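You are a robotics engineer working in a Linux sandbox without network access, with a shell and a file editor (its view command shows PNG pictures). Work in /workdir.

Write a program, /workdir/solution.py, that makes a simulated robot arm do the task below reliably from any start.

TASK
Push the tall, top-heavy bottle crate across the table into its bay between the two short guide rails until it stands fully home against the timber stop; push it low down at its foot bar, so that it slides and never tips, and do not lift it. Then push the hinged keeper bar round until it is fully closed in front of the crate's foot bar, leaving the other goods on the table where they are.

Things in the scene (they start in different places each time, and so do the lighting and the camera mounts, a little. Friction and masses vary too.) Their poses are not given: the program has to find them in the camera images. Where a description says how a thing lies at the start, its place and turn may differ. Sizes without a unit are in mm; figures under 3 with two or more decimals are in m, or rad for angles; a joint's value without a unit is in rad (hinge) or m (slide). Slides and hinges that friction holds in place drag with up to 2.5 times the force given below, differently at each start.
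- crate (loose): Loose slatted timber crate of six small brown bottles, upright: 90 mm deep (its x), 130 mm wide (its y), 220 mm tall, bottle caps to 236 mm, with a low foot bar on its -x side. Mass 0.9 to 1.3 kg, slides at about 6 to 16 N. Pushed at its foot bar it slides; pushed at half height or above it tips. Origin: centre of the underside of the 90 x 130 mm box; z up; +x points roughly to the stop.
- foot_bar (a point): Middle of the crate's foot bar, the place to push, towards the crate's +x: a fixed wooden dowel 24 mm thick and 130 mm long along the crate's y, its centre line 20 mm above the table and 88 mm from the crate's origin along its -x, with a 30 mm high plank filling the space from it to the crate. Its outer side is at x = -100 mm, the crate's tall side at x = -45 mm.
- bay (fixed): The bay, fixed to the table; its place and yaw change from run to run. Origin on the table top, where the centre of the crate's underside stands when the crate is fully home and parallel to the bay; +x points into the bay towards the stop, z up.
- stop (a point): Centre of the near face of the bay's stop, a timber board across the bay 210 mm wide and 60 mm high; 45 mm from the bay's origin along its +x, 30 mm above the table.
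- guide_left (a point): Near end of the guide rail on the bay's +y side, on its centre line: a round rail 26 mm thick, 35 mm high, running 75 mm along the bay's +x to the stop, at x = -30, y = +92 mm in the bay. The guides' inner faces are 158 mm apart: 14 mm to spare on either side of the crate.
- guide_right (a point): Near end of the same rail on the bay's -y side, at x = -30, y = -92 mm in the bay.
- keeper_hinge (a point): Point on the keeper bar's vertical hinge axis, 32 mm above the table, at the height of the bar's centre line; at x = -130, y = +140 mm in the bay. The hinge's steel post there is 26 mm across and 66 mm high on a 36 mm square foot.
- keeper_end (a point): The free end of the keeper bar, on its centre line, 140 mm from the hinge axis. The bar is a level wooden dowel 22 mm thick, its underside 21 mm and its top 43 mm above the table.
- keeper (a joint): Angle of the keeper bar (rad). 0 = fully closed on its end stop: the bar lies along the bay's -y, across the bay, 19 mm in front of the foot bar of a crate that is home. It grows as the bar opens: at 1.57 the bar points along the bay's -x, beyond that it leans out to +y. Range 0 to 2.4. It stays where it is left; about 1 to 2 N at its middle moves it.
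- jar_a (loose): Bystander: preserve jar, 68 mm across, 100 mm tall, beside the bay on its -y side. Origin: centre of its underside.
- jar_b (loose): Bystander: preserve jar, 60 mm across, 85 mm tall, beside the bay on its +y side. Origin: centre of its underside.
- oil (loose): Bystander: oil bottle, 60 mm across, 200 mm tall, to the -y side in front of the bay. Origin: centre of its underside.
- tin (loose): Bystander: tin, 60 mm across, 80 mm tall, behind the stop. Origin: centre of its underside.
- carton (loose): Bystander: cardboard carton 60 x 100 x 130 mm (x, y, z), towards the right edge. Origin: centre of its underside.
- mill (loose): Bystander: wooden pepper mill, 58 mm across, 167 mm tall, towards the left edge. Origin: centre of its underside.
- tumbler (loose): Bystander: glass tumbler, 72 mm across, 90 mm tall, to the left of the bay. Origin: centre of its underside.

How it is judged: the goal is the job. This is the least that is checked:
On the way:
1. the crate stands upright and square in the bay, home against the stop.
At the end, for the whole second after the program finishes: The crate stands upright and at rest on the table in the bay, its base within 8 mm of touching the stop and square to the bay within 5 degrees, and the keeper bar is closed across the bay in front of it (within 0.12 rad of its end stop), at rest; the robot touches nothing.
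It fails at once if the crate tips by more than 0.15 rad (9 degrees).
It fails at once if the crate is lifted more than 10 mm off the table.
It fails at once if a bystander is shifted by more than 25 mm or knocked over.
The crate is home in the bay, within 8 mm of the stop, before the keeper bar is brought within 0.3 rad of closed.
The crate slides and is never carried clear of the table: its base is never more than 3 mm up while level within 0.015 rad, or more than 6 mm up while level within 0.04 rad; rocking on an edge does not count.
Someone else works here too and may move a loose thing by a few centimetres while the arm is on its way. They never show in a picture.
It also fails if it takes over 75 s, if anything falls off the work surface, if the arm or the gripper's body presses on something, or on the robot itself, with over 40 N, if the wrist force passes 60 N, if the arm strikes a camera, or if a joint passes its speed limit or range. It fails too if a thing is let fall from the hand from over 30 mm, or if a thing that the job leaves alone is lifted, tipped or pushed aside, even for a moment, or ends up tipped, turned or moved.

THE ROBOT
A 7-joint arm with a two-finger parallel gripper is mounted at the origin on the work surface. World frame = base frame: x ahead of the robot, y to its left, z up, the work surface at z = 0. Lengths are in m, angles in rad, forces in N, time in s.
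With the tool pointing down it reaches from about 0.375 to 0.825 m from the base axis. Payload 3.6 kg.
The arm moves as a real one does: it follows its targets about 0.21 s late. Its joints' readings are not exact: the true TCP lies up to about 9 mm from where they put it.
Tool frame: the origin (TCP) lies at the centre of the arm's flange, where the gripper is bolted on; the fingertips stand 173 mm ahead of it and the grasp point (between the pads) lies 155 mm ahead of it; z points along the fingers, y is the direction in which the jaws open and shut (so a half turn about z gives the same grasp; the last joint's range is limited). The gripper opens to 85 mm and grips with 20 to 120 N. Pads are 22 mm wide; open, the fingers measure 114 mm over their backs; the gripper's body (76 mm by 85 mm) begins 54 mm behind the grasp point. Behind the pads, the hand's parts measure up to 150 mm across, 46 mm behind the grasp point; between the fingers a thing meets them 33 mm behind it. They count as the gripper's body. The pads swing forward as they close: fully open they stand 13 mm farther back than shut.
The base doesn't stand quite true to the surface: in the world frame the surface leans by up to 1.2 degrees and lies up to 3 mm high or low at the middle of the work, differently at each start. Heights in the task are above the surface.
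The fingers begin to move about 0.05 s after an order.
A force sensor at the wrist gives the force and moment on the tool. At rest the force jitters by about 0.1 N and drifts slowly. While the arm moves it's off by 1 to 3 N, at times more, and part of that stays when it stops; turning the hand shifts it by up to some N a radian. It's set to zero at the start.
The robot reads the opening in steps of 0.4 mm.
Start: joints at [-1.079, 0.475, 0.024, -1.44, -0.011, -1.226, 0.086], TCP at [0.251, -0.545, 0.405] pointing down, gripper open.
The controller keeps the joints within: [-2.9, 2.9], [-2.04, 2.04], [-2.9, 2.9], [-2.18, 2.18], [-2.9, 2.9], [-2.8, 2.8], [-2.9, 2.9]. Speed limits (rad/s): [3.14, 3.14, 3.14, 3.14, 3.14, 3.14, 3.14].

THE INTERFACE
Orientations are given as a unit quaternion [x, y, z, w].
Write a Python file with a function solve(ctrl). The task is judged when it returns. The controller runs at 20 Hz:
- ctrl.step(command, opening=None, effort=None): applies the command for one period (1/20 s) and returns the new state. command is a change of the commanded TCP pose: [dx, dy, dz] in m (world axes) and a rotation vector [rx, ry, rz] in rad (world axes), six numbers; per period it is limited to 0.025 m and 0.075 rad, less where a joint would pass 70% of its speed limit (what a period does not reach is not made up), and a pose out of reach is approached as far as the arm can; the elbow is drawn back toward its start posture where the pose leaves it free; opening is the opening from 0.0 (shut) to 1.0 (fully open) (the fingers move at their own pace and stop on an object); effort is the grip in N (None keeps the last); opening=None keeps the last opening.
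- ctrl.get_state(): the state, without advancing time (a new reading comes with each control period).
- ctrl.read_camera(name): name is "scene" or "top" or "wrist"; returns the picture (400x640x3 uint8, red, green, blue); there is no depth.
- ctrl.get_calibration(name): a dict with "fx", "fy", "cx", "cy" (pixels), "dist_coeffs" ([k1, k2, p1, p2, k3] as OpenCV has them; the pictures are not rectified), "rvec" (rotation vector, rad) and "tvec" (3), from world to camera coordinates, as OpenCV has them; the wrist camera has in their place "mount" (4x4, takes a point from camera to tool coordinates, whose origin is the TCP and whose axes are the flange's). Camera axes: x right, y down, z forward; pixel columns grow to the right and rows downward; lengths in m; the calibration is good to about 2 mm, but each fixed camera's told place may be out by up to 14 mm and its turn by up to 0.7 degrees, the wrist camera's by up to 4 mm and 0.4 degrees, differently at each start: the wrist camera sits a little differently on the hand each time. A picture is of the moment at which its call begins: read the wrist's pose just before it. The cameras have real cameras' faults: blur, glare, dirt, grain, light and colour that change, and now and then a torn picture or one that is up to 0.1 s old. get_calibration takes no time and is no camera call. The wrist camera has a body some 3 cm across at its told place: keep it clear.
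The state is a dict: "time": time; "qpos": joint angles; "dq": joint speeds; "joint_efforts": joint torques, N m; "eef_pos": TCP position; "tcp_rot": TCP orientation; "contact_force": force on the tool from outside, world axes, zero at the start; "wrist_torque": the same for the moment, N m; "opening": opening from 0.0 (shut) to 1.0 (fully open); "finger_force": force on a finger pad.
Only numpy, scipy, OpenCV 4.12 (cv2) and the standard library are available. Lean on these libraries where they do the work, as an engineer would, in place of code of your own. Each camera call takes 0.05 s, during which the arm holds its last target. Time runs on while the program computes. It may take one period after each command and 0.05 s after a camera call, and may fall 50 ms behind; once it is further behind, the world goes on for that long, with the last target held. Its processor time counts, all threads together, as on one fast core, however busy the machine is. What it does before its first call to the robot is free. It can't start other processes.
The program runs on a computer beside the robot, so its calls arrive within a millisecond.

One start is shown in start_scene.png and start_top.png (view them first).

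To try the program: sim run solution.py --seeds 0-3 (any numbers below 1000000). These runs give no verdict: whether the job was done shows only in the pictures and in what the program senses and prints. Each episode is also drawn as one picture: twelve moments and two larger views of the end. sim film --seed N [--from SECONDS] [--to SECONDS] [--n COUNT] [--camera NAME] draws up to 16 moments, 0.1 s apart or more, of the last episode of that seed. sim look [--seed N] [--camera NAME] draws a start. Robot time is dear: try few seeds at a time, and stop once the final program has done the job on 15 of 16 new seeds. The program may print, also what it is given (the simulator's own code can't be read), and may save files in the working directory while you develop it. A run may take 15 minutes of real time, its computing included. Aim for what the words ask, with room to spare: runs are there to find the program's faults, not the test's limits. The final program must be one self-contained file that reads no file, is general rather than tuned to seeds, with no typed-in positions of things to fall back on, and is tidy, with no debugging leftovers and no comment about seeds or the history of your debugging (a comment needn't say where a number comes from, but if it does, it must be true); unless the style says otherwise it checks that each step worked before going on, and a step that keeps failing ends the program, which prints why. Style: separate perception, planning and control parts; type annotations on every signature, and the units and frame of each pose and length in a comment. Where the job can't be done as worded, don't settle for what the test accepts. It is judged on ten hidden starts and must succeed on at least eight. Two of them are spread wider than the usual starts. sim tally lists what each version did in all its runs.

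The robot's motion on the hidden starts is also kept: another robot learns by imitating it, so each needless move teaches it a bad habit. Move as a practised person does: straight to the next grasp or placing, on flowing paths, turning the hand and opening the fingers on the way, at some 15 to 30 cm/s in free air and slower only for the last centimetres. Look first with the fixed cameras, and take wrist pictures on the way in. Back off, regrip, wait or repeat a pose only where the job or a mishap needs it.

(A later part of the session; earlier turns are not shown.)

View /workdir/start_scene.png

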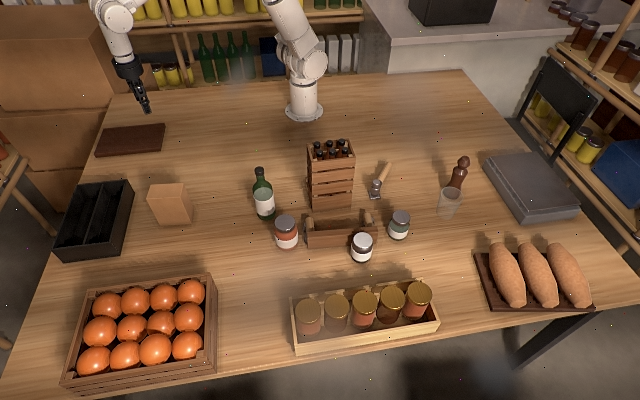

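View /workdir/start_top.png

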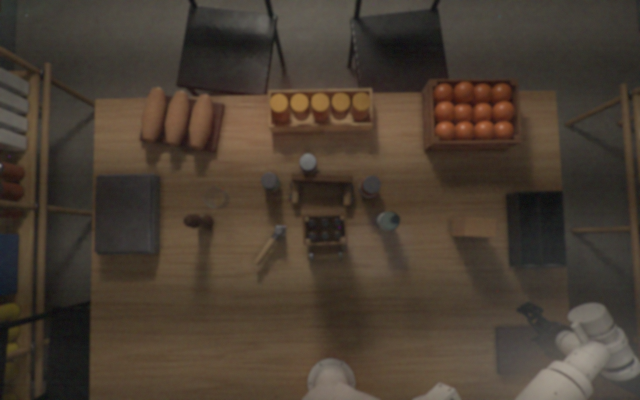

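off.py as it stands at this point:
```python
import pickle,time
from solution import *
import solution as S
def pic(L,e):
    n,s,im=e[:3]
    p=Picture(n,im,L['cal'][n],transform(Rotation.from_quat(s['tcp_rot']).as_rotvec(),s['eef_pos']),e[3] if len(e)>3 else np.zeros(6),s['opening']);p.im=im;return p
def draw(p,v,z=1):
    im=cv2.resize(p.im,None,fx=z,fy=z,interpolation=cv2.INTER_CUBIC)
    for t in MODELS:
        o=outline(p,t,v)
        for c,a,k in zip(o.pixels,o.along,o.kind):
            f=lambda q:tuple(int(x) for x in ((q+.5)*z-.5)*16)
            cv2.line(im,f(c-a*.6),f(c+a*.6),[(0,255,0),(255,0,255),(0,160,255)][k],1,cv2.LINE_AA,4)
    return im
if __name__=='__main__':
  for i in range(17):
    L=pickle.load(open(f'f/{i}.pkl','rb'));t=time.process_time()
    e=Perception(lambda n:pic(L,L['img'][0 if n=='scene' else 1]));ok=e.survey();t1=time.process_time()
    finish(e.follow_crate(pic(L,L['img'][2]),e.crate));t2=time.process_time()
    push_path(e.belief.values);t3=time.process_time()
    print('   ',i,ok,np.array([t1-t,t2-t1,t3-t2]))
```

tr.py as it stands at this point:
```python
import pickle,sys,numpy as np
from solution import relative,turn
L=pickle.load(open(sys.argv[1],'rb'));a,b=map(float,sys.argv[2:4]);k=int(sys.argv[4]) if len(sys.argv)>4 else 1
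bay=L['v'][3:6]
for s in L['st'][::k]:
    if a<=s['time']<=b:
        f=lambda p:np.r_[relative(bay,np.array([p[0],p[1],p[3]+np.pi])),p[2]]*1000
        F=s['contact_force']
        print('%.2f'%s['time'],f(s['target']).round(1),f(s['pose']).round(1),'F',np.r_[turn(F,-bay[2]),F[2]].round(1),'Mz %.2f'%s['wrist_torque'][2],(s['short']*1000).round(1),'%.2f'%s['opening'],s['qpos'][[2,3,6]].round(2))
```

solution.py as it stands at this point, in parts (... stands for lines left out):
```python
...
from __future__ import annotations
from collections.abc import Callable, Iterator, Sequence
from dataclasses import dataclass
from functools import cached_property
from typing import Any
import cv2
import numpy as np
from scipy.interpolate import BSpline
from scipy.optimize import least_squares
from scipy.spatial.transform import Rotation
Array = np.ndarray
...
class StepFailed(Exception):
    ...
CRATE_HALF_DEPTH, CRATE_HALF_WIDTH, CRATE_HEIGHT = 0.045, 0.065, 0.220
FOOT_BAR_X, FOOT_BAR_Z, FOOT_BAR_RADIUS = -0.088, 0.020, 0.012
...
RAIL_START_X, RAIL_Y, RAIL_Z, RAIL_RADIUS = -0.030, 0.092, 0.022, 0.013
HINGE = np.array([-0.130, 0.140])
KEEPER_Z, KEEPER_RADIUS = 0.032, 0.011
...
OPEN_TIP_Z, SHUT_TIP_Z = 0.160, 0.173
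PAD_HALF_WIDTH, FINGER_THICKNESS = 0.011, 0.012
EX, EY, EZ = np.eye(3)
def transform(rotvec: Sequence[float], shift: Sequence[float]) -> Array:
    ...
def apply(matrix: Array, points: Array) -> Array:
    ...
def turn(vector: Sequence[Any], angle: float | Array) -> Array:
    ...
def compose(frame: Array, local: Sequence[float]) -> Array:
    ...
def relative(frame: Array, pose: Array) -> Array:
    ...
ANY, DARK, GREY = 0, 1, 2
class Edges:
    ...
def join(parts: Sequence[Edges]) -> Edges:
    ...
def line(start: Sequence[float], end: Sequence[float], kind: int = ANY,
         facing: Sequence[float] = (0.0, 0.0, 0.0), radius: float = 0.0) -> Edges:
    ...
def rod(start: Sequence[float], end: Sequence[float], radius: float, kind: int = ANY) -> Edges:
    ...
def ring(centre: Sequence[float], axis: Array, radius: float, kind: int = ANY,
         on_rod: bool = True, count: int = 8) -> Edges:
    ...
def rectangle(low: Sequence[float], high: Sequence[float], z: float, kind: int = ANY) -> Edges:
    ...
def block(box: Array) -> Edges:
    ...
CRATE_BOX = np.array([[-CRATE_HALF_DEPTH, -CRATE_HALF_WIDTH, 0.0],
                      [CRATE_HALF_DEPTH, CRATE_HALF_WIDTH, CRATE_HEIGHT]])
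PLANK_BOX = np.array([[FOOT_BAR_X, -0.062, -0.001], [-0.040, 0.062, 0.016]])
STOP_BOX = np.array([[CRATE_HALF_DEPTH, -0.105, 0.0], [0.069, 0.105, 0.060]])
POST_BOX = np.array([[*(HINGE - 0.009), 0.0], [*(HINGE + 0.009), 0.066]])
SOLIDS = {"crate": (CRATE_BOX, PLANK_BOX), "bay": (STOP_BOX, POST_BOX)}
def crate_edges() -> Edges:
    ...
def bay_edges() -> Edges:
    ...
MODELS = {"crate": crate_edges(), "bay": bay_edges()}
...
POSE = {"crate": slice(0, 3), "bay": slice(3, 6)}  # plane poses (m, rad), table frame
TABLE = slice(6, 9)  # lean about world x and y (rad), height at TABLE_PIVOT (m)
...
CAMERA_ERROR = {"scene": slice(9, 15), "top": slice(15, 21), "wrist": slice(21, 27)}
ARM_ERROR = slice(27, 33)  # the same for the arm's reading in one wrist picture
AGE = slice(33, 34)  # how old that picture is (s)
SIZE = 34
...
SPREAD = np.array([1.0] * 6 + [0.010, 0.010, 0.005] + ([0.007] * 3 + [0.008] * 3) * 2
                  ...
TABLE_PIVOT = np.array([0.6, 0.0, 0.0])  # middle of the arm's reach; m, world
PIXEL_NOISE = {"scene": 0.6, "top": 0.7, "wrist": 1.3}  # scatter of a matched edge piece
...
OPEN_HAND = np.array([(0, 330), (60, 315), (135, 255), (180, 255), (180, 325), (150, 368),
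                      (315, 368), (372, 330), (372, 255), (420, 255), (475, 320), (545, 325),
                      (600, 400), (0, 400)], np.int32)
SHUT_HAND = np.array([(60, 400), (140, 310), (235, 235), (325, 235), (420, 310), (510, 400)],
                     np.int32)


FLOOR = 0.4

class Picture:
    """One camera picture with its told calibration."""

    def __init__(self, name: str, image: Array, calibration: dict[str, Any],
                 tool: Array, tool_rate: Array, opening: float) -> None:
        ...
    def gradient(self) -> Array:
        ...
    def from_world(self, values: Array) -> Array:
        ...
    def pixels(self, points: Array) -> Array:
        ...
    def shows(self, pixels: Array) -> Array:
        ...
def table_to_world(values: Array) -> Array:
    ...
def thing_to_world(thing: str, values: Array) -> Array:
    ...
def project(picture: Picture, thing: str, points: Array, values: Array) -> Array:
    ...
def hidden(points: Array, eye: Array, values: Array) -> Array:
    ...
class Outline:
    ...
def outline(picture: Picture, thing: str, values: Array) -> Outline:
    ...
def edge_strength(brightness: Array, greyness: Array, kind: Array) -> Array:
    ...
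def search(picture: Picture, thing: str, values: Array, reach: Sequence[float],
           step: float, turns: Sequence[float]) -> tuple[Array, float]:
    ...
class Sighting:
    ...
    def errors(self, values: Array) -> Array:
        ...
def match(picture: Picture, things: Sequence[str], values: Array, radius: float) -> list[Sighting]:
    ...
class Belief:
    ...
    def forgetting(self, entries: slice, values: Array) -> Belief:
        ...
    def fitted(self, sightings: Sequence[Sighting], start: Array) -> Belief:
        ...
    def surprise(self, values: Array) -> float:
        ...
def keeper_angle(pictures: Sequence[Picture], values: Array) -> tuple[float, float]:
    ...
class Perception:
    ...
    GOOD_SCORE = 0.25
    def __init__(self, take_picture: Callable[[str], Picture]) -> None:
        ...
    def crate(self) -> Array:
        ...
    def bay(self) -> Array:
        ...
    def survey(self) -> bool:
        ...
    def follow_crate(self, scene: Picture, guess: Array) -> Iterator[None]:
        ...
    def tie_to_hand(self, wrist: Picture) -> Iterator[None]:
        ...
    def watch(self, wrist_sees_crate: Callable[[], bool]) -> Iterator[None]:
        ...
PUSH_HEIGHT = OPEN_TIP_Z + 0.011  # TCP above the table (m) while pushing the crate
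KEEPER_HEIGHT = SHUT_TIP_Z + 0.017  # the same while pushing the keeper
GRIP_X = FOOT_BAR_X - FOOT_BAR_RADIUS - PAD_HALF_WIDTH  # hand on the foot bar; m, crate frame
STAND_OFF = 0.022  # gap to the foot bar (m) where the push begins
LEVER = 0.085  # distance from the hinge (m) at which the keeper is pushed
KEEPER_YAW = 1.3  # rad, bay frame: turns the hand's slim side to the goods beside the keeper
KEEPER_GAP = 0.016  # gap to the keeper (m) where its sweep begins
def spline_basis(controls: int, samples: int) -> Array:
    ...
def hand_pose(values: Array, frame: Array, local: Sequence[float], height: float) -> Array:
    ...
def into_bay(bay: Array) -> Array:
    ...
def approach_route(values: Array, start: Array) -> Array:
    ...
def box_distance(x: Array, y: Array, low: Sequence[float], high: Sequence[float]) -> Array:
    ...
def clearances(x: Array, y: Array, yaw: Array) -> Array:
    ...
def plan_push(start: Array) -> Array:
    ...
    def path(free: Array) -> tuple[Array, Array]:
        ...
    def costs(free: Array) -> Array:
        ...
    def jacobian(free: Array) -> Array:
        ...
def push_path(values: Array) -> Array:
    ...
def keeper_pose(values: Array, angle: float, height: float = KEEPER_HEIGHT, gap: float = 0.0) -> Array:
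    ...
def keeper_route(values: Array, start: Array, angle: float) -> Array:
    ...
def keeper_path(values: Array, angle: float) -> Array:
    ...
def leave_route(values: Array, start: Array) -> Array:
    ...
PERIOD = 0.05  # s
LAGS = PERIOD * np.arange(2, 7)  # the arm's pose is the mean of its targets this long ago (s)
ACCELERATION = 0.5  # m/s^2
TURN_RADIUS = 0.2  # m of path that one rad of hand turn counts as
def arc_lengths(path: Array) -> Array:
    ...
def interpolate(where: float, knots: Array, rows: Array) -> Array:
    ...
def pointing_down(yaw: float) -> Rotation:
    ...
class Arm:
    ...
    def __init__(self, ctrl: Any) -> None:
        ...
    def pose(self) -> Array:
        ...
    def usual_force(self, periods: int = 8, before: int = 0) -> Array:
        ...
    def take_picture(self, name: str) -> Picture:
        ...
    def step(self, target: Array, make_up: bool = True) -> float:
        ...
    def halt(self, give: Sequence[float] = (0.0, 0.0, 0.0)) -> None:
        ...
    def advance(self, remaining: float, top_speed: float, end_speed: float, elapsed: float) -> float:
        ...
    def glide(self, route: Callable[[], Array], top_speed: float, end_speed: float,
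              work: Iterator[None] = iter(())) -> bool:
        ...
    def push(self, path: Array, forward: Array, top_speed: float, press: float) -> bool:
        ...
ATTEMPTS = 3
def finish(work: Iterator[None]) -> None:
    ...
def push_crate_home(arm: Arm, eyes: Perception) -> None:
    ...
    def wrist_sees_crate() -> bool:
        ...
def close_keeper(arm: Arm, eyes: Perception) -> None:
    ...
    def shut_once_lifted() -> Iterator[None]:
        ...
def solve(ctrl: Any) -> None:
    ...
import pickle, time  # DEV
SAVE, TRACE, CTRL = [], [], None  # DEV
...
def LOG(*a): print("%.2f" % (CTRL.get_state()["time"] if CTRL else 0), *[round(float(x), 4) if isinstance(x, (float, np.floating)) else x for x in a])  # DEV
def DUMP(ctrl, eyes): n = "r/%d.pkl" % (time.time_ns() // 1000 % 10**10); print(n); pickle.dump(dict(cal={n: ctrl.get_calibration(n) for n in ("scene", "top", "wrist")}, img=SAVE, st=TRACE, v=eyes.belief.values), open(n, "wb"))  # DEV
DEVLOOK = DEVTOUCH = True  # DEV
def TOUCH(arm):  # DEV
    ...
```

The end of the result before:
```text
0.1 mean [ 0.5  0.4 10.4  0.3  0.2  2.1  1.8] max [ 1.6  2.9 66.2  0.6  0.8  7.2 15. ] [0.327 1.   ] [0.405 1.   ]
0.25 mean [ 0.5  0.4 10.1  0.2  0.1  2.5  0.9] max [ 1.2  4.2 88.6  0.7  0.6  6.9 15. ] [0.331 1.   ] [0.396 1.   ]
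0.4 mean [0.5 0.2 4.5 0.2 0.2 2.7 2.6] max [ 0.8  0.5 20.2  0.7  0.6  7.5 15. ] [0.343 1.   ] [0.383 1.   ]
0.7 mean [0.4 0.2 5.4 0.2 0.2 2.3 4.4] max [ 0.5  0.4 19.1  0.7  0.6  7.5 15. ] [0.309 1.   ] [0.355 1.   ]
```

```bash
cd /workdir; export OPENBLAS_NUM_THREADS=1; sed -i 's/^FLOOR = 0.4$//; s/FLOOR \* np/0.4 * np/' solution.py; sim run solution.py --seeds 9,12,15,3 > o.txt || true; cat o.txt
```

```text
seed 9: ran (17.01 s, 0.21 s of it while the program computed)
  peaks (forces smoothed over 0.04 s; joint_speed as a share of its limit): {'wrist_N': 34.47, 'joint_speed': 0.5}
  printed:
    0.31 survey [ 0.585 -0.032  0.278  0.697 -0.037  0.11  -0.002  0.007 -0.003] rel [-0.111  0.017  0.168] keeper 1.865 0.4234 [0.32  0.353 0.363 0.424] 2.2006
    0.51 scene 0.3752 [-0.001  0.     0.002]
    1.11 scene 0.3771 [-0.001  0.001 -0.002]
    1.71 scene 0.379 [-0.001  0.     0.   ]
    2.31 scene 0.3753 [-0.001  0.     0.002]
    2.96 scene 0.3792 [-0.001  0.     0.002]
    3.06 wrist 0.1951 z 0.408 surprise 1.8468 d [-5.353 -7.043 -0.502 -5.331 -7.144 -0.258 -1.047  1.572 -3.35 ] age [-0.002]
    3.31 scene 0.3817 [-0.    -0.     0.003]
    3.41 wrist 0.1799 z 0.36 surprise 1.0914 d [-0.549 -2.705  2.037 -0.527 -2.469  1.474 -0.466  0.161 -0.561] age [0.01]
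    3.66 scene 0.3612 [-0.001 -0.    -0.   ]
    3.76 wrist 0.1859 z 0.2646 surprise 0.62 d [ 0.097 -0.775  0.143  0.105 -0.764  0.168 -0.385 -0.108  0.094] age [-0.001]
    3.86 push from [-0.111  0.017  0.168] table [-0.004  0.009 -0.007] [-0.046  0.545 -0.042 -2.062  0.041 -0.535  2.755]
    4.36 settled err [-1.25  -0.341 -4.016 -0.261]
    5.16 TOUCH tip height mm 6.6292
    5.76 plan clearance 0.0008 yaw range -0.0435 0.1683
    8.16 stop False short 0.0669 force [-12.374   0.349  10.149] drag None
    8.26 scene 0.3612 [ 0.046 -0.013  0.011]
    8.26 crate in bay [-0.063  0.012  0.179] False
    8.46 scene 0.3651 [ 0.002 -0.002  0.028]
    8.76 push from [-0.063  0.012  0.179] table [-0.005  0.008 -0.007] [ 0.043  0.666 -0.15  -1.894  0.166 -0.594  2.672]
    9.26 settled err [-0.443 -0.505  0.07   2.194]
    10.46 TOUCH tip height mm 7.2717
    11.06 plan clearance -0.0049 yaw range -0.0825 0.1793
    11.91 stop False short 0.0634 force [-19.114 -13.673  17.573] drag None
    12.01 scene 0.3555 [ 0.001 -0.001 -0.   ]
    12.01 crate in bay [-0.063  0.012  0.179] False
    12.21 scene 0.3643 [ 0.002 -0.001  0.005]
    12.46 push from [-0.063  0.012  0.179] table [-0.005  0.008 -0.007] [ 0.034  0.667 -0.121 -1.89   0.137 -0.596  2.706]
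    12.96 settled err [-0.191 -0.157  0.004 -0.761]
    14.16 TOUCH tip height mm 7.2987
    14.76 plan clearance -0.0049 yaw range -0.0825 0.1793
    15.61 stop False short 0.0636 force [-19.48  -13.319  17.347] drag None
    15.71 scene 0.3588 [ 0.001 -0.    -0.011]
    15.71 crate in bay [-0.063  0.012  0.179] False
    Stopped: the crate is not home: it stands 63 mm short and 10 degrees askew.
    r/1518249556.pkl
seed 12: ran (19.13 s, 0.18 s of it while the program computed)
  peaks (forces smoothed over 0.04 s; joint_speed as a share of its limit): {'wrist_N': 27.95, 'joint_speed': 0.69}
  printed:
    0.28 survey [ 0.523  0.129 -0.289  0.65   0.123 -0.136 -0.003 -0.007 -0.007] rel [-0.127 -0.011 -0.152] keeper 2.195 0.4479 [0.396 0.382 0.334 0.341] 2.7236
    0.48 scene 0.3627 [-0.001  0.    -0.001]
    1.08 scene 0.3627 [-0.001 -0.    -0.001]
    1.68 scene 0.3681 [-0.001 -0.    -0.001]
    2.28 scene 0.3671 [-0.001  0.    -0.007]
    2.88 scene 0.3671 [-0.001 -0.    -0.   ]
    3.53 scene 0.358 [-0.001  0.001 -0.011]
    3.63 wrist 0.1866 z 0.4223 surprise 1.7256 d [  4.953 -10.183  -0.76    4.867 -10.008   0.852  -3.401  -1.405   0.343] age [0.005]
    3.88 scene 0.3694 [ 0.    -0.     0.013]
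    3.98 wrist 0.2486 z 0.407 surprise 1.46 d [ 1.327 -0.423 -4.325  1.29  -0.657 -2.169  0.471 -0.284  0.805] age [-0.001]
    4.23 scene 0.3575 [ 0.    -0.     0.016]
    4.33 wrist 0.2182 z 0.3323 surprise 1.5883 d [ 1.67  -0.993 -2.272  1.633 -1.153 -0.957 -0.512 -0.888 -0.09 ] age [-0.016]
    4.58 scene 0.3394 [-0.  0. -0.]
    4.63 push from [-0.127 -0.011 -0.157] table [-0.007 -0.009 -0.006] [-1.696 -1.266  1.752 -2.177  1.417 -1.244  2.756]
    5.13 settled err [-0.43  -0.013 -0.936  1.814]
    5.48 TOUCH tip height mm 1.5922
    6.08 plan clearance 0.0059 yaw range -0.1573 0.0207
    8.28 stop False short 0.0485 force [-15.678   1.858   5.486] drag None
    8.38 scene 0.3635 [0.075 0.021 0.173]
    8.38 crate in bay [-0.049 -0.002  0.015] False
    8.58 scene 0.3752 [0.    0.    0.006]
    8.83 push from [-0.049 -0.002  0.015] table [-0.009 -0.012 -0.005] [-1.887 -1.262  1.857 -1.985  1.384 -1.19   2.608]
    9.33 settled err [ 0.434 -2.554  0.074 -7.038]
    9.78 TOUCH tip height mm 1.3267
    10.38 plan clearance 0.0121 yaw range 0.0 0.0154
    12.28 stop True short -0.0006 force [-10.372  -1.36    5.203] drag [-2.685 -0.016 -1.538]
    12.38 scene 0.3767 [ 0.049  0.    -0.005]
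    12.38 crate in bay [-0.    -0.001  0.01 ] True
    16.63 stop True short 0.0035 force [-6.086 -0.89   6.05 ] drag [-1.173  2.119 -0.224]
    17.83 keeper -0.07 0.5069 True
    Done: the crate is home and the keeper is closed.
    r/1521561701.pkl
seed 15: ran (16.52 s, 0.23 s of it while the program computed)
  peaks (forces smoothed over 0.04 s; joint_speed as a share of its limit): {'wrist_N': 14.57, 'joint_speed': 0.71}
  printed:
    0.33 survey [ 0.543  0.148 -0.257  0.662  0.141 -0.187  0.016  0.004 -0.004] rel [-0.118 -0.015 -0.07 ] keeper 2.03 0.4698 [0.388 0.405 0.372 0.418] 2.9398
    0.53 scene 0.4174 [ 0.     0.    -0.007]
    1.12 scene 0.416 [ 0.     0.    -0.008]
    1.73 scene 0.4079 [ 0.     0.    -0.009]
    2.33 scene 0.4111 [ 0.     0.    -0.003]
    2.92 scene 0.4092 [-0.     0.    -0.005]
    3.52 scene 0.3903 [ 0.     0.    -0.007]
    4.17 scene 0.3736 [-0.     0.    -0.006]
    4.28 wrist 0.1688 z 0.3549 surprise 1.7259 d [ 8.484 -7.577  0.365  8.416 -7.602  0.099 -1.91  -3.282 -0.359] age [-0.008]
    4.53 scene 0.341 [0.    0.    0.003]
    4.62 wrist 0.1663 z 0.2672 surprise 1.6326 d [ 0.634 -3.638  3.524  0.62  -3.515  1.44  -0.713 -0.076  0.966] age [0.005]
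    4.83 push from [-0.118 -0.015 -0.068] table [ 0.014  0.    -0.004] [-1.707 -1.245  1.808 -2.108  1.399 -1.205  2.797]
    5.33 settled err [-0.018  0.417 -1.147 -0.452]
    6.33 TOUCH tip height mm 6.3845
    6.92 plan clearance 0.006 yaw range -0.0678 0.0231
    9.82 stop True short 0.0022 force [-11.534   2.835   4.388] drag [-2.36   0.145  0.371]
    9.93 scene 0.3769 [0.116 0.022 0.061]
    9.93 crate in bay [-0.    -0.001 -0.007] True
    14.03 stop True short 0.006 force [-6.7    4.938  5.824] drag [-1.567  3.682 -1.226]
    15.22 keeper -0.055 0.475 True
    Done: the crate is home and the keeper is closed.
    r/1513914665.pkl
seed 3: ran (16.34 s, 0.24 s of it while the program computed)
  peaks (forces smoothed over 0.04 s; joint_speed as a share of its limit): {'wrist_N': 15.22, 'joint_speed': 0.55}
  printed:
    0.29 survey [ 0.507 -0.023 -0.096  0.643 -0.014  0.03   0.002 -0.008 -0.003] rel [-0.137 -0.004 -0.126] keeper 2.15 0.2253 [0.411 0.377 0.335 0.356] 1.6063
    0.49 scene 0.3439 [ 0.001 -0.001  0.017]
    1.09 scene 0.3467 [ 0.001 -0.     0.009]
    1.69 scene 0.3539 [ 0.001 -0.     0.011]
    2.29 scene 0.3434 [ 0.001 -0.001  0.018]
    2.94 scene 0.3475 [ 0.001 -0.     0.004]
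    3.04 wrist 0.2036 z 0.4103 surprise 1.1917 d [-1.117  2.237 -2.632 -1.034  2.103 -1.058  0.679 -0.419 -3.086] age [0.016]
    3.29 scene 0.3476 [ 0.001 -0.001  0.025]
    3.39 wrist 0.2376 z 0.4 surprise 0.947 d [ 1.041 -0.12  -2.896  1.151 -0.361 -1.361  1.166 -0.715 -0.99 ] age [0.009]
    3.64 scene 0.343 [ 0.001 -0.001  0.024]
    3.74 wrist 0.2276 z 0.3444 surprise 1.1667 d [ 0.05  -1.462 -0.946  0.053 -1.504 -0.051  0.003 -0.652 -0.973] age [0.011]
    3.99 scene 0.3558 [-0.    -0.     0.002]
    4.09 push from [-0.137 -0.004 -0.13 ] table [ 0.004 -0.01  -0.008] [ 0.441  0.58  -0.483 -2.156  0.564 -0.53   2.757]
    4.59 settled err [-1.475 -1.134 -2.274 -1.143]
    5.64 TOUCH tip height mm 7.8613
    6.24 plan clearance 0.0094 yaw range -0.1298 0.0094
    9.49 stop True short 0.0018 force [-9.05   0.145  8.79 ] drag [-1.899 -0.318 -0.032]
    9.59 scene 0.3525 [0.133 0.024 0.102]
    9.59 crate in bay [-0.002  0.003 -0.028] True
    13.79 stop True short 0.005 force [-7.156  2.965  4.198] drag [-2.309  1.42   1.227]
    14.99 keeper -0.01 0.425 True
    Done: the crate is home and the keeper is closed.
    r/1513617983.pkl
seed 3 drawn, picture: /workdir/pics/film_24_3.png
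seed 9 drawn, picture: /workdir/pics/film_24_9.png
seed 12 drawn, picture: /workdir/pics/film_24_12.png
seed 15 drawn, picture: /workdir/pics/film_24_15.png
4 run
```

```bash
cd /workdir; export OPENBLAS_NUM_THREADS=1; cat > slip.py <<'E'
from off import *
import sys
for f in sys.argv[1:]:
    L=pickle.load(open(f,'rb'));v=L['v'];bay=v[3:6];print(f)
    C=np.diag(np.r_[1,1,1,np.full(31,1e-12)])
    T=np.array([s['time'] for s in L['st']])
    for e in L['img']:
        s=e[1]
        if e[0]!='scene' or s['eef_pos'][2]>.2: continue
        k=np.argmin(abs(T-s['time']));st=L['st'][k]
        x,y,_,yaw=st['pose'];h=np.array([x,y,(yaw+2*np.pi)%(2*np.pi)-np.pi]);g=compose(h,(-GRIP_X,0,0))
        w=v.copy();w[:3]=g;p=pic(L,e);w,sc=search(p,'crate',w,(.024,.02),.002,np.linspace(-.15,.15,7))
        b=pr=Belief(w,C)
        for r in(2,1.5):b=pr.fitted(match(p,['crate'],b.values,r),b.values)
        c=b.values[:3];F=st['contact_force']
        print('%.2f'%s['time'],'crate',(relative(bay,c)*1000).round(0),'by hand',(relative(bay,g)*1000).round(0),'hand in crate',(relative(c,h)*1000).round(0),'gap %.1f'%(1000*clearances(*relative(bay,c)[:,None]).min()),F.round(1),'Mz %.2f'%st['wrist_torque'][2])
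E
python3 slip.py r/1518249556.pkl r/1521561701.pkl r/1513914665.pkl r/1513617983.pkl; python3 tr.py r/1518249556.pkl 5.7 8.4 2
```

View /workdir/pics/film_24_9.png

View /workdir/pics/film_24_12.png

```text
r/1518249556.pkl
5.86 crate [-111.   17.  166.] by hand [-132.   14.  169.] hand in crate [-132.   -0.    3.] gap 37.4 [-3.6 -1.7 -0.7] Mz -0.06
6.21 crate [-111.   17.  172.] by hand [-118.   16.  167.] hand in crate [-117.    1.   -5.] gap 37.7 [-3.  -1.1 -0.8] Mz -0.05
6.56 crate [-107.   19.  132.] by hand [-109.   19.  112.] hand in crate [-113.    3.  -20.] gap 36.2 [-4.8 -2.7  0.9] Mz -0.14
6.91 crate [-102.   24.   21.] by hand [-104.   23.   35.] hand in crate [-113.   -2.   14.] gap 27.8 [-4.6 -2.9 -1.3] Mz -0.12
7.26 crate [-92.  25. -17.] by hand [-94.  25. -26.] hand in crate [-113.    1.   -9.] gap 16.0 [-6.3 -2.  -3.2] Mz -0.13
7.61 crate [-82.  24.  14.] by hand [-82.  18.   4.] hand in crate [-111.   -5.  -10.] gap 7.3 [-5.8 -0.1 -1.3] Mz 0.03
7.96 crate [-68.  15. 126.] by hand [-72.   9.  63.] hand in crate [-115.    2.  -62.] gap 1.2 [-5.9  0.2  1.3] Mz 0.07
8.21 crate [-64.  12. 177.] by hand [-66.   4.  96.] hand in crate [-114.    2.  -81.] gap -0.1 [-20.3  -1.5  14.8] Mz 0.77
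8.36 crate [-61.  11. 216.] by hand [-65.  -0.  93.] hand in crate [-116.    4. -123.] gap 0.2 [-12.1  -4.6   7.3] Mz 0.32
11.11 crate [-61.  11. 221.] by hand [-85.   9. 183.] hand in crate [-135.    8.  -38.] gap 0.6 [-3.3 -1.5 -0.1] Mz -0.05
11.46 crate [-62.  11. 217.] by hand [-73.   9. 180.] hand in crate [-123.    5.  -38.] gap 0.7 [-2.9 -2.   0.1] Mz -0.06
11.81 crate [-62.  11. 211.] by hand [-64.  11. 143.] hand in crate [-114.    8.  -68.] gap 0.0 [-15.5  -9.8  11.3] Mz 0.52
11.96 crate [-62.  12. 193.] by hand [-64.   9. 111.] hand in crate [-113.    7.  -82.] gap -0.6 [-24.8 -16.9  20. ] Mz 0.94
12.11 crate [-62.  11. 194.] by hand [-64.   9. 111.] hand in crate [-114.    7.  -83.] gap -0.6 [-21.1  -6.1  17.2] Mz 0.76
14.96 crate [-63.  12. 183.] by hand [-83.   8. 180.] hand in crate [-132.    1.   -3.] gap -0.8 [-3.2 -1.5 -0.7] Mz -0.06
15.31 crate [-63.  12. 179.] by hand [-66.  12. 172.] hand in crate [-115.    2.   -7.] gap -1.0 [-3.  -1.6 -0.8] Mz -0.06
15.66 crate [-63.  12. 178.] by hand [-64.   9. 109.] hand in crate [-113.    6.  -69.] gap -1.1 [-27.  -17.3  21.3] Mz 1.05
r/1521561701.pkl
6.28 crate [-126.  -12. -140.] by hand [-147.   -7. -159.] hand in crate [-133.    4.  -18.] gap 53.8 [-2.4  1.2  2.7] Mz -0.04
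6.63 crate [-126.  -12. -138.] by hand [-129.  -11. -150.] hand in crate [-114.    2.  -12.] gap 53.9 [ 3.5 -0.2 -0.1] Mz 0.02
6.98 crate [-117.  -11. -109.] by hand [-117.  -12.  -88.] hand in crate [-110.   -4.   21.] gap 46.8 [-0.7  2.6 -0.2] Mz -0.07
7.33 crate [-101.  -14.  -16.] by hand [-100.  -15.  -32.] hand in crate [-110.    1.  -16.] gap 26.9 [-1.4  1.5 -2. ] Mz -0.01
7.68 crate [-82. -10.  -2.] by hand [-81. -11.   0.] hand in crate [-110.   -1.    3.] gap 7.9 [-0.9  0.6 -2.3] Mz -0.11
8.03 crate [-63.  -4.  15.] by hand [-61.  -5.  17.] hand in crate [-110.   -1.    2.] gap 10.5 [-3.1  1.6  4.9] Mz -0.04
8.33 crate [-49.  -3.  19.] by hand [-47.  -1.  35.] hand in crate [-109.   -0.   16.] gap 11.8 [-20.4  -4.6  18.5] Mz 0.68
8.48 crate [-49.  -2.  29.] by hand [-47.  -1.  36.] hand in crate [-109.    1.    6.] gap 12.1 [-12.7   1.5  13.1] Mz 0.46
10.58 crate [-49.  -2.  20.] by hand [-71.  -2.  15.] hand in crate [-133.    1.   -5.] gap 12.1 [ 1.1  1.5 -0.3] Mz 0.02
10.93 crate [-49.  -2.  22.] by hand [-51.  -3.  13.] hand in crate [-113.    1.   -9.] gap 12.0 [ 1.1  1.6 -0.2] Mz 0.02
11.28 crate [-30.  -1.  10.] by hand [-30.  -1.  10.] hand in crate [-111.    1.    0.] gap 12.6 [-1.4  2.1 -2.3] Mz -0.00
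12.33 crate [-0. -1.  6.] by hand [1. 1. 3.] hand in crate [-110.    2.   -3.] gap 12.5 [-11.3   0.8   6.8] Mz -0.40
r/1513914665.pkl
4.72 crate [-118.  -15.  -62.] by hand [-149.   -9.  -68.] hand in crate [-142.    5.   -6.] gap 46.3 [ 1.1 -2.6 -0.5] Mz 0.09
7.12 crate [-118.  -15.  -66.] by hand [-139.  -12.  -67.] hand in crate [-132.    1.   -1.] gap 46.6 [ 0.2 -2.9  0.1] Mz 0.09
7.47 crate [-117.  -15.  -65.] by hand [-120.  -15.  -65.] hand in crate [-114.    0.    0.] gap 46.4 [-3.9 -1.4  1.5] Mz 0.10
7.83 crate [-100.  -15.  -12.] by hand [-103.  -15.  -18.] hand in crate [-114.    1.   -6.] gap 25.7 [-3.1 -3.1  3.5] Mz 0.06
8.18 crate [-80. -12.  12.] by hand [-83. -11.  12.] hand in crate [-114.    1.    0.] gap 5.1 [-3.1 -3.2  4.3] Mz 0.02
8.53 crate [-60.  -7.  24.] by hand [-63.  -6.  19.] hand in crate [-114.    2.   -5.] gap 8.0 [-2.9 -3.7  1.9] Mz 0.06
8.88 crate [-42.  -4.  26.] by hand [-42.  -3.  22.] hand in crate [-111.    2.   -4.] gap 10.0 [-2.2 -3.1  0.3] Mz 0.08
9.22 crate [-18.  -2.  10.] by hand [-21.  -1.  11.] hand in crate [-114.    1.    0.] gap 11.7 [-3.  -3.   2.3] Mz 0.08
9.88 crate [-0. -1. -5.] by hand [-2.  0. -1.] hand in crate [-112.    0.    5.] gap 13.1 [-13.7   0.4   5.9] Mz -0.18
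r/1513617983.pkl
6.54 crate [-136.   -4. -115.] by hand [-151.    0. -127.] hand in crate [-126.    4.  -12.] gap 57.2 [-0.5 -1.8 -0.3] Mz 0.02
6.89 crate [-133.   -0. -183.] by hand [-135.   -4. -118.] hand in crate [-112.  -11.   65.] gap 51.6 [-4.  -2.2  2.6] Mz -0.13
7.24 crate [-113.   -5. -128.] by hand [-115.   -6.  -75.] hand in crate [-113.   -8.   53.] gap 39.1 [-2.2 -1.8  0.4] Mz 0.01
7.59 crate [-94.  -5. -86.] by hand [-96.  -8. -36.] hand in crate [-112.   -9.   50.] gap 25.2 [-1.9 -2.1 -2.2] Mz 0.01
7.94 crate [-74.  -4.   9.] by hand [-75.  -4.  -4.] hand in crate [-112.    2.  -13.] gap 10.4 [-2.1 -2.  -1.9] Mz -0.01
8.29 crate [-53.  -2.   3.] by hand [-55.  -3.   8.] hand in crate [-113.   -1.    5.] gap 11.8 [-2.2 -1.8 -1.7] Mz 0.01
8.64 crate [-33.  -1. -12.] by hand [-34.  -2.   8.] hand in crate [-112.   -4.   21.] gap 12.6 [-2.3 -1.7 -1.5] Mz 0.01
8.99 crate [-12.   1.  -8.] by hand [-13.  -0.   3.] hand in crate [-112.   -3.   11.] gap 12.7 [-1.9 -2.5  1.1] Mz -0.01
9.54 crate [-2.  1.  7.] by hand [-1.  0.  0.] hand in crate [-110.   -0.   -7.] gap 12.4 [-11.3  -1.2  10.6] Mz -0.00
5.76 [-241.6   -4.9  167.8  165.4] [-241.6   -5.1  168.7  162.5] F [-3.3 -1.3 -0.2] Mz -0.06 [-0.3 -0.  -2.6 -0.4] 1.00 [-0.06 -2.05  2.72]
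5.86 [-235.7   -4.3  167.9  165.4] [-241.4   -5.1  168.5  162.9] F [-3.7 -1.3 -0.7] Mz -0.06 [-0.4  0.  -1.7 -0.7] 1.00 [-0.06 -2.05  2.72]
6.01 [-226.8   -2.8  167.9  165.3] [-237.5   -4.7  169.2  164.7] F [-3.4 -1.  -0.6] Mz -0.05 [-0.8  0.  -1.6 -1.1] 1.00 [-0.07 -2.04  2.72]
6.11 [-220.9   -1.8  167.9  165.2] [-232.7   -4.   168.4  165.8] F [-3.4 -1.4 -0.2] Mz -0.05 [-1.1 -0.  -1.9 -1.2] 1.00 [-0.07 -2.02  2.72]
6.21 [-219.5    1.5  148.1  165.2] [-227.1   -2.9  167.   165.5] F [-3.1 -0.8 -0.8] Mz -0.05 [-1.2 -0.1 -1.9 -0.9] 1.00 [-0.07 -2.01  2.73]
6.36 [-218.6    7.1  113.   165.2] [-222.7   -0.4  156.7  164.5] F [-6.6 -2.9  2.3] Mz -0.07 [-0.6  0.  -1.7 -0.3] 1.00 [-0.07 -2.    2.74]
6.46 [-217.9   10.8   89.6  165.1] [-221.3    2.3  137.6  164.1] F [-5.8 -2.9  2.1] Mz -0.06 [-0.   0.2 -1.4  0.6] 1.00 [-0.08 -1.99  2.76]
6.56 [-216.9   14.4   66.2  165.1] [-219.4    6.4  112.2  164.1] F [-5.1 -2.2  0.9] Mz -0.14 [ 0.   0.2 -1.1  2.1] 1.00 [-0.09 -1.99  2.79]
6.71 [-215.1   19.7   31.1  165.1] [-217.3   11.9   82.8  164.1] F [-4.7 -2.8 -0.4] Mz -0.15 [-0.1  0.3 -0.9  0.7] 1.00 [-0.1  -1.98  2.81]
6.81 [-213.5   23.1    7.8  165.1] [-216.2   15.5   60.1  164.2] F [-5.  -2.5 -0.5] Mz -0.13 [-0.2  0.2 -0.7  0.4] 1.00 [-0.12 -1.98  2.83]
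6.91 [-211.3   26.2  -15.2  165. ] [-214.8   19.5   35.   164.3] F [-4.9 -2.4 -1.3] Mz -0.12 [-0.3  0.1 -0.5  0.9] 1.00 [-0.14 -1.97  2.84]
7.06 [-205.3   28.8  -42.5  165. ] [-212.4   24.4    3.1  164.4] F [-5.6 -1.7 -1.8] Mz -0.08 [-0.3  0.1 -0.4 -0.8] 1.00 [-0.16 -1.96  2.85]
7.16 [-200.5   26.1  -36.2  164.9] [-209.7   26.7  -15.   164.4] F [-6.6 -1.5 -2.6] Mz -0.06 [-0.4  0.1 -0.2 -2.1] 1.00 [-0.18 -1.95  2.86]
7.26 [-196.9   22.3  -20.8  164.9] [-204.9   28.2  -25.5  164.6] F [-6.4 -1.3 -3.2] Mz -0.13 [-0.6 -0.2 -0.1 -3.8] 1.00 [-0.2  -1.93  2.86]
7.41 [-192.6   16.6    6.   164.9] [-198.7   28.1  -17.6  164.9] F [-5.9  0.5 -2.4] Mz -0.06 [-0.6 -1.3 -0.2 -7.5] 1.00 [-0.2  -1.91  2.85]
7.51 [-189.9   12.7   24.6  164.9] [-196.1   23.2   -8.3  165.2] F [-6.3  0.  -2.1] Mz 0.05 [-0.5 -1.7 -0.2 -9.4] 1.00 [-0.2  -1.9   2.84]
7.61 [-187.1    8.9   43.5  164.9] [-193.    17.2    4.   165.3] F [-5.8  0.6 -1.3] Mz 0.03 [-0.6 -1.4 -0.4 -8.8] 1.00 [-0.19 -1.89  2.82]
7.76 [-182.8    3.3   71.2  164.8] [-189.2   10.1   24.2  165.2] F [-5.5  0.5 -0.3] Mz 0.03 [-0.5 -1.1 -0.4 -6. ] 1.00 [-0.19 -1.88  2.8 ]
7.86 [-179.5   -0.2   88.7  164.8] [-186.5    6.6   43.2  165.1] F [-6.2  1.   0. ] Mz 0.08 [-0.4 -0.8 -0.5 -4.8] 1.00 [-0.18 -1.87  2.78]
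7.96 [-175.4   -3.5  103.6  164.8] [-183.1    2.4   63.3  165. ] F [-5.9  0.8  1.3] Mz 0.07 [-0.6 -0.4 -0.5 -4.3] 1.00 [-0.17 -1.87  2.76]
8.11 [-167.    -5.3  105.6  164.7] [-179.    -2.7   88.1  164.8] F [-12.1   0.3   6.4] Mz 0.32 [-0.2 -0.1 -0.5 -2.3] 1.00 [-0.16 -1.85  2.74]
8.21 [-179.4   -4.1   93.4  166. ] [-176.5   -6.3   95.9  164.6] F [-20.3   0.7  14.8] Mz 0.77 [ 0.   0.1 -0.5 -1.4] 1.00 [-0.16 -1.84  2.73]
8.36 [-185.5   -5.3   95.4  166.1] [-175.9  -10.4   93.3  164.8] F [-12.5  -3.2   7.3] Mz 0.32 [ 0.   0.1 -0.5 -1.4] 1.00 [-0.16 -1.84  2.73]
```

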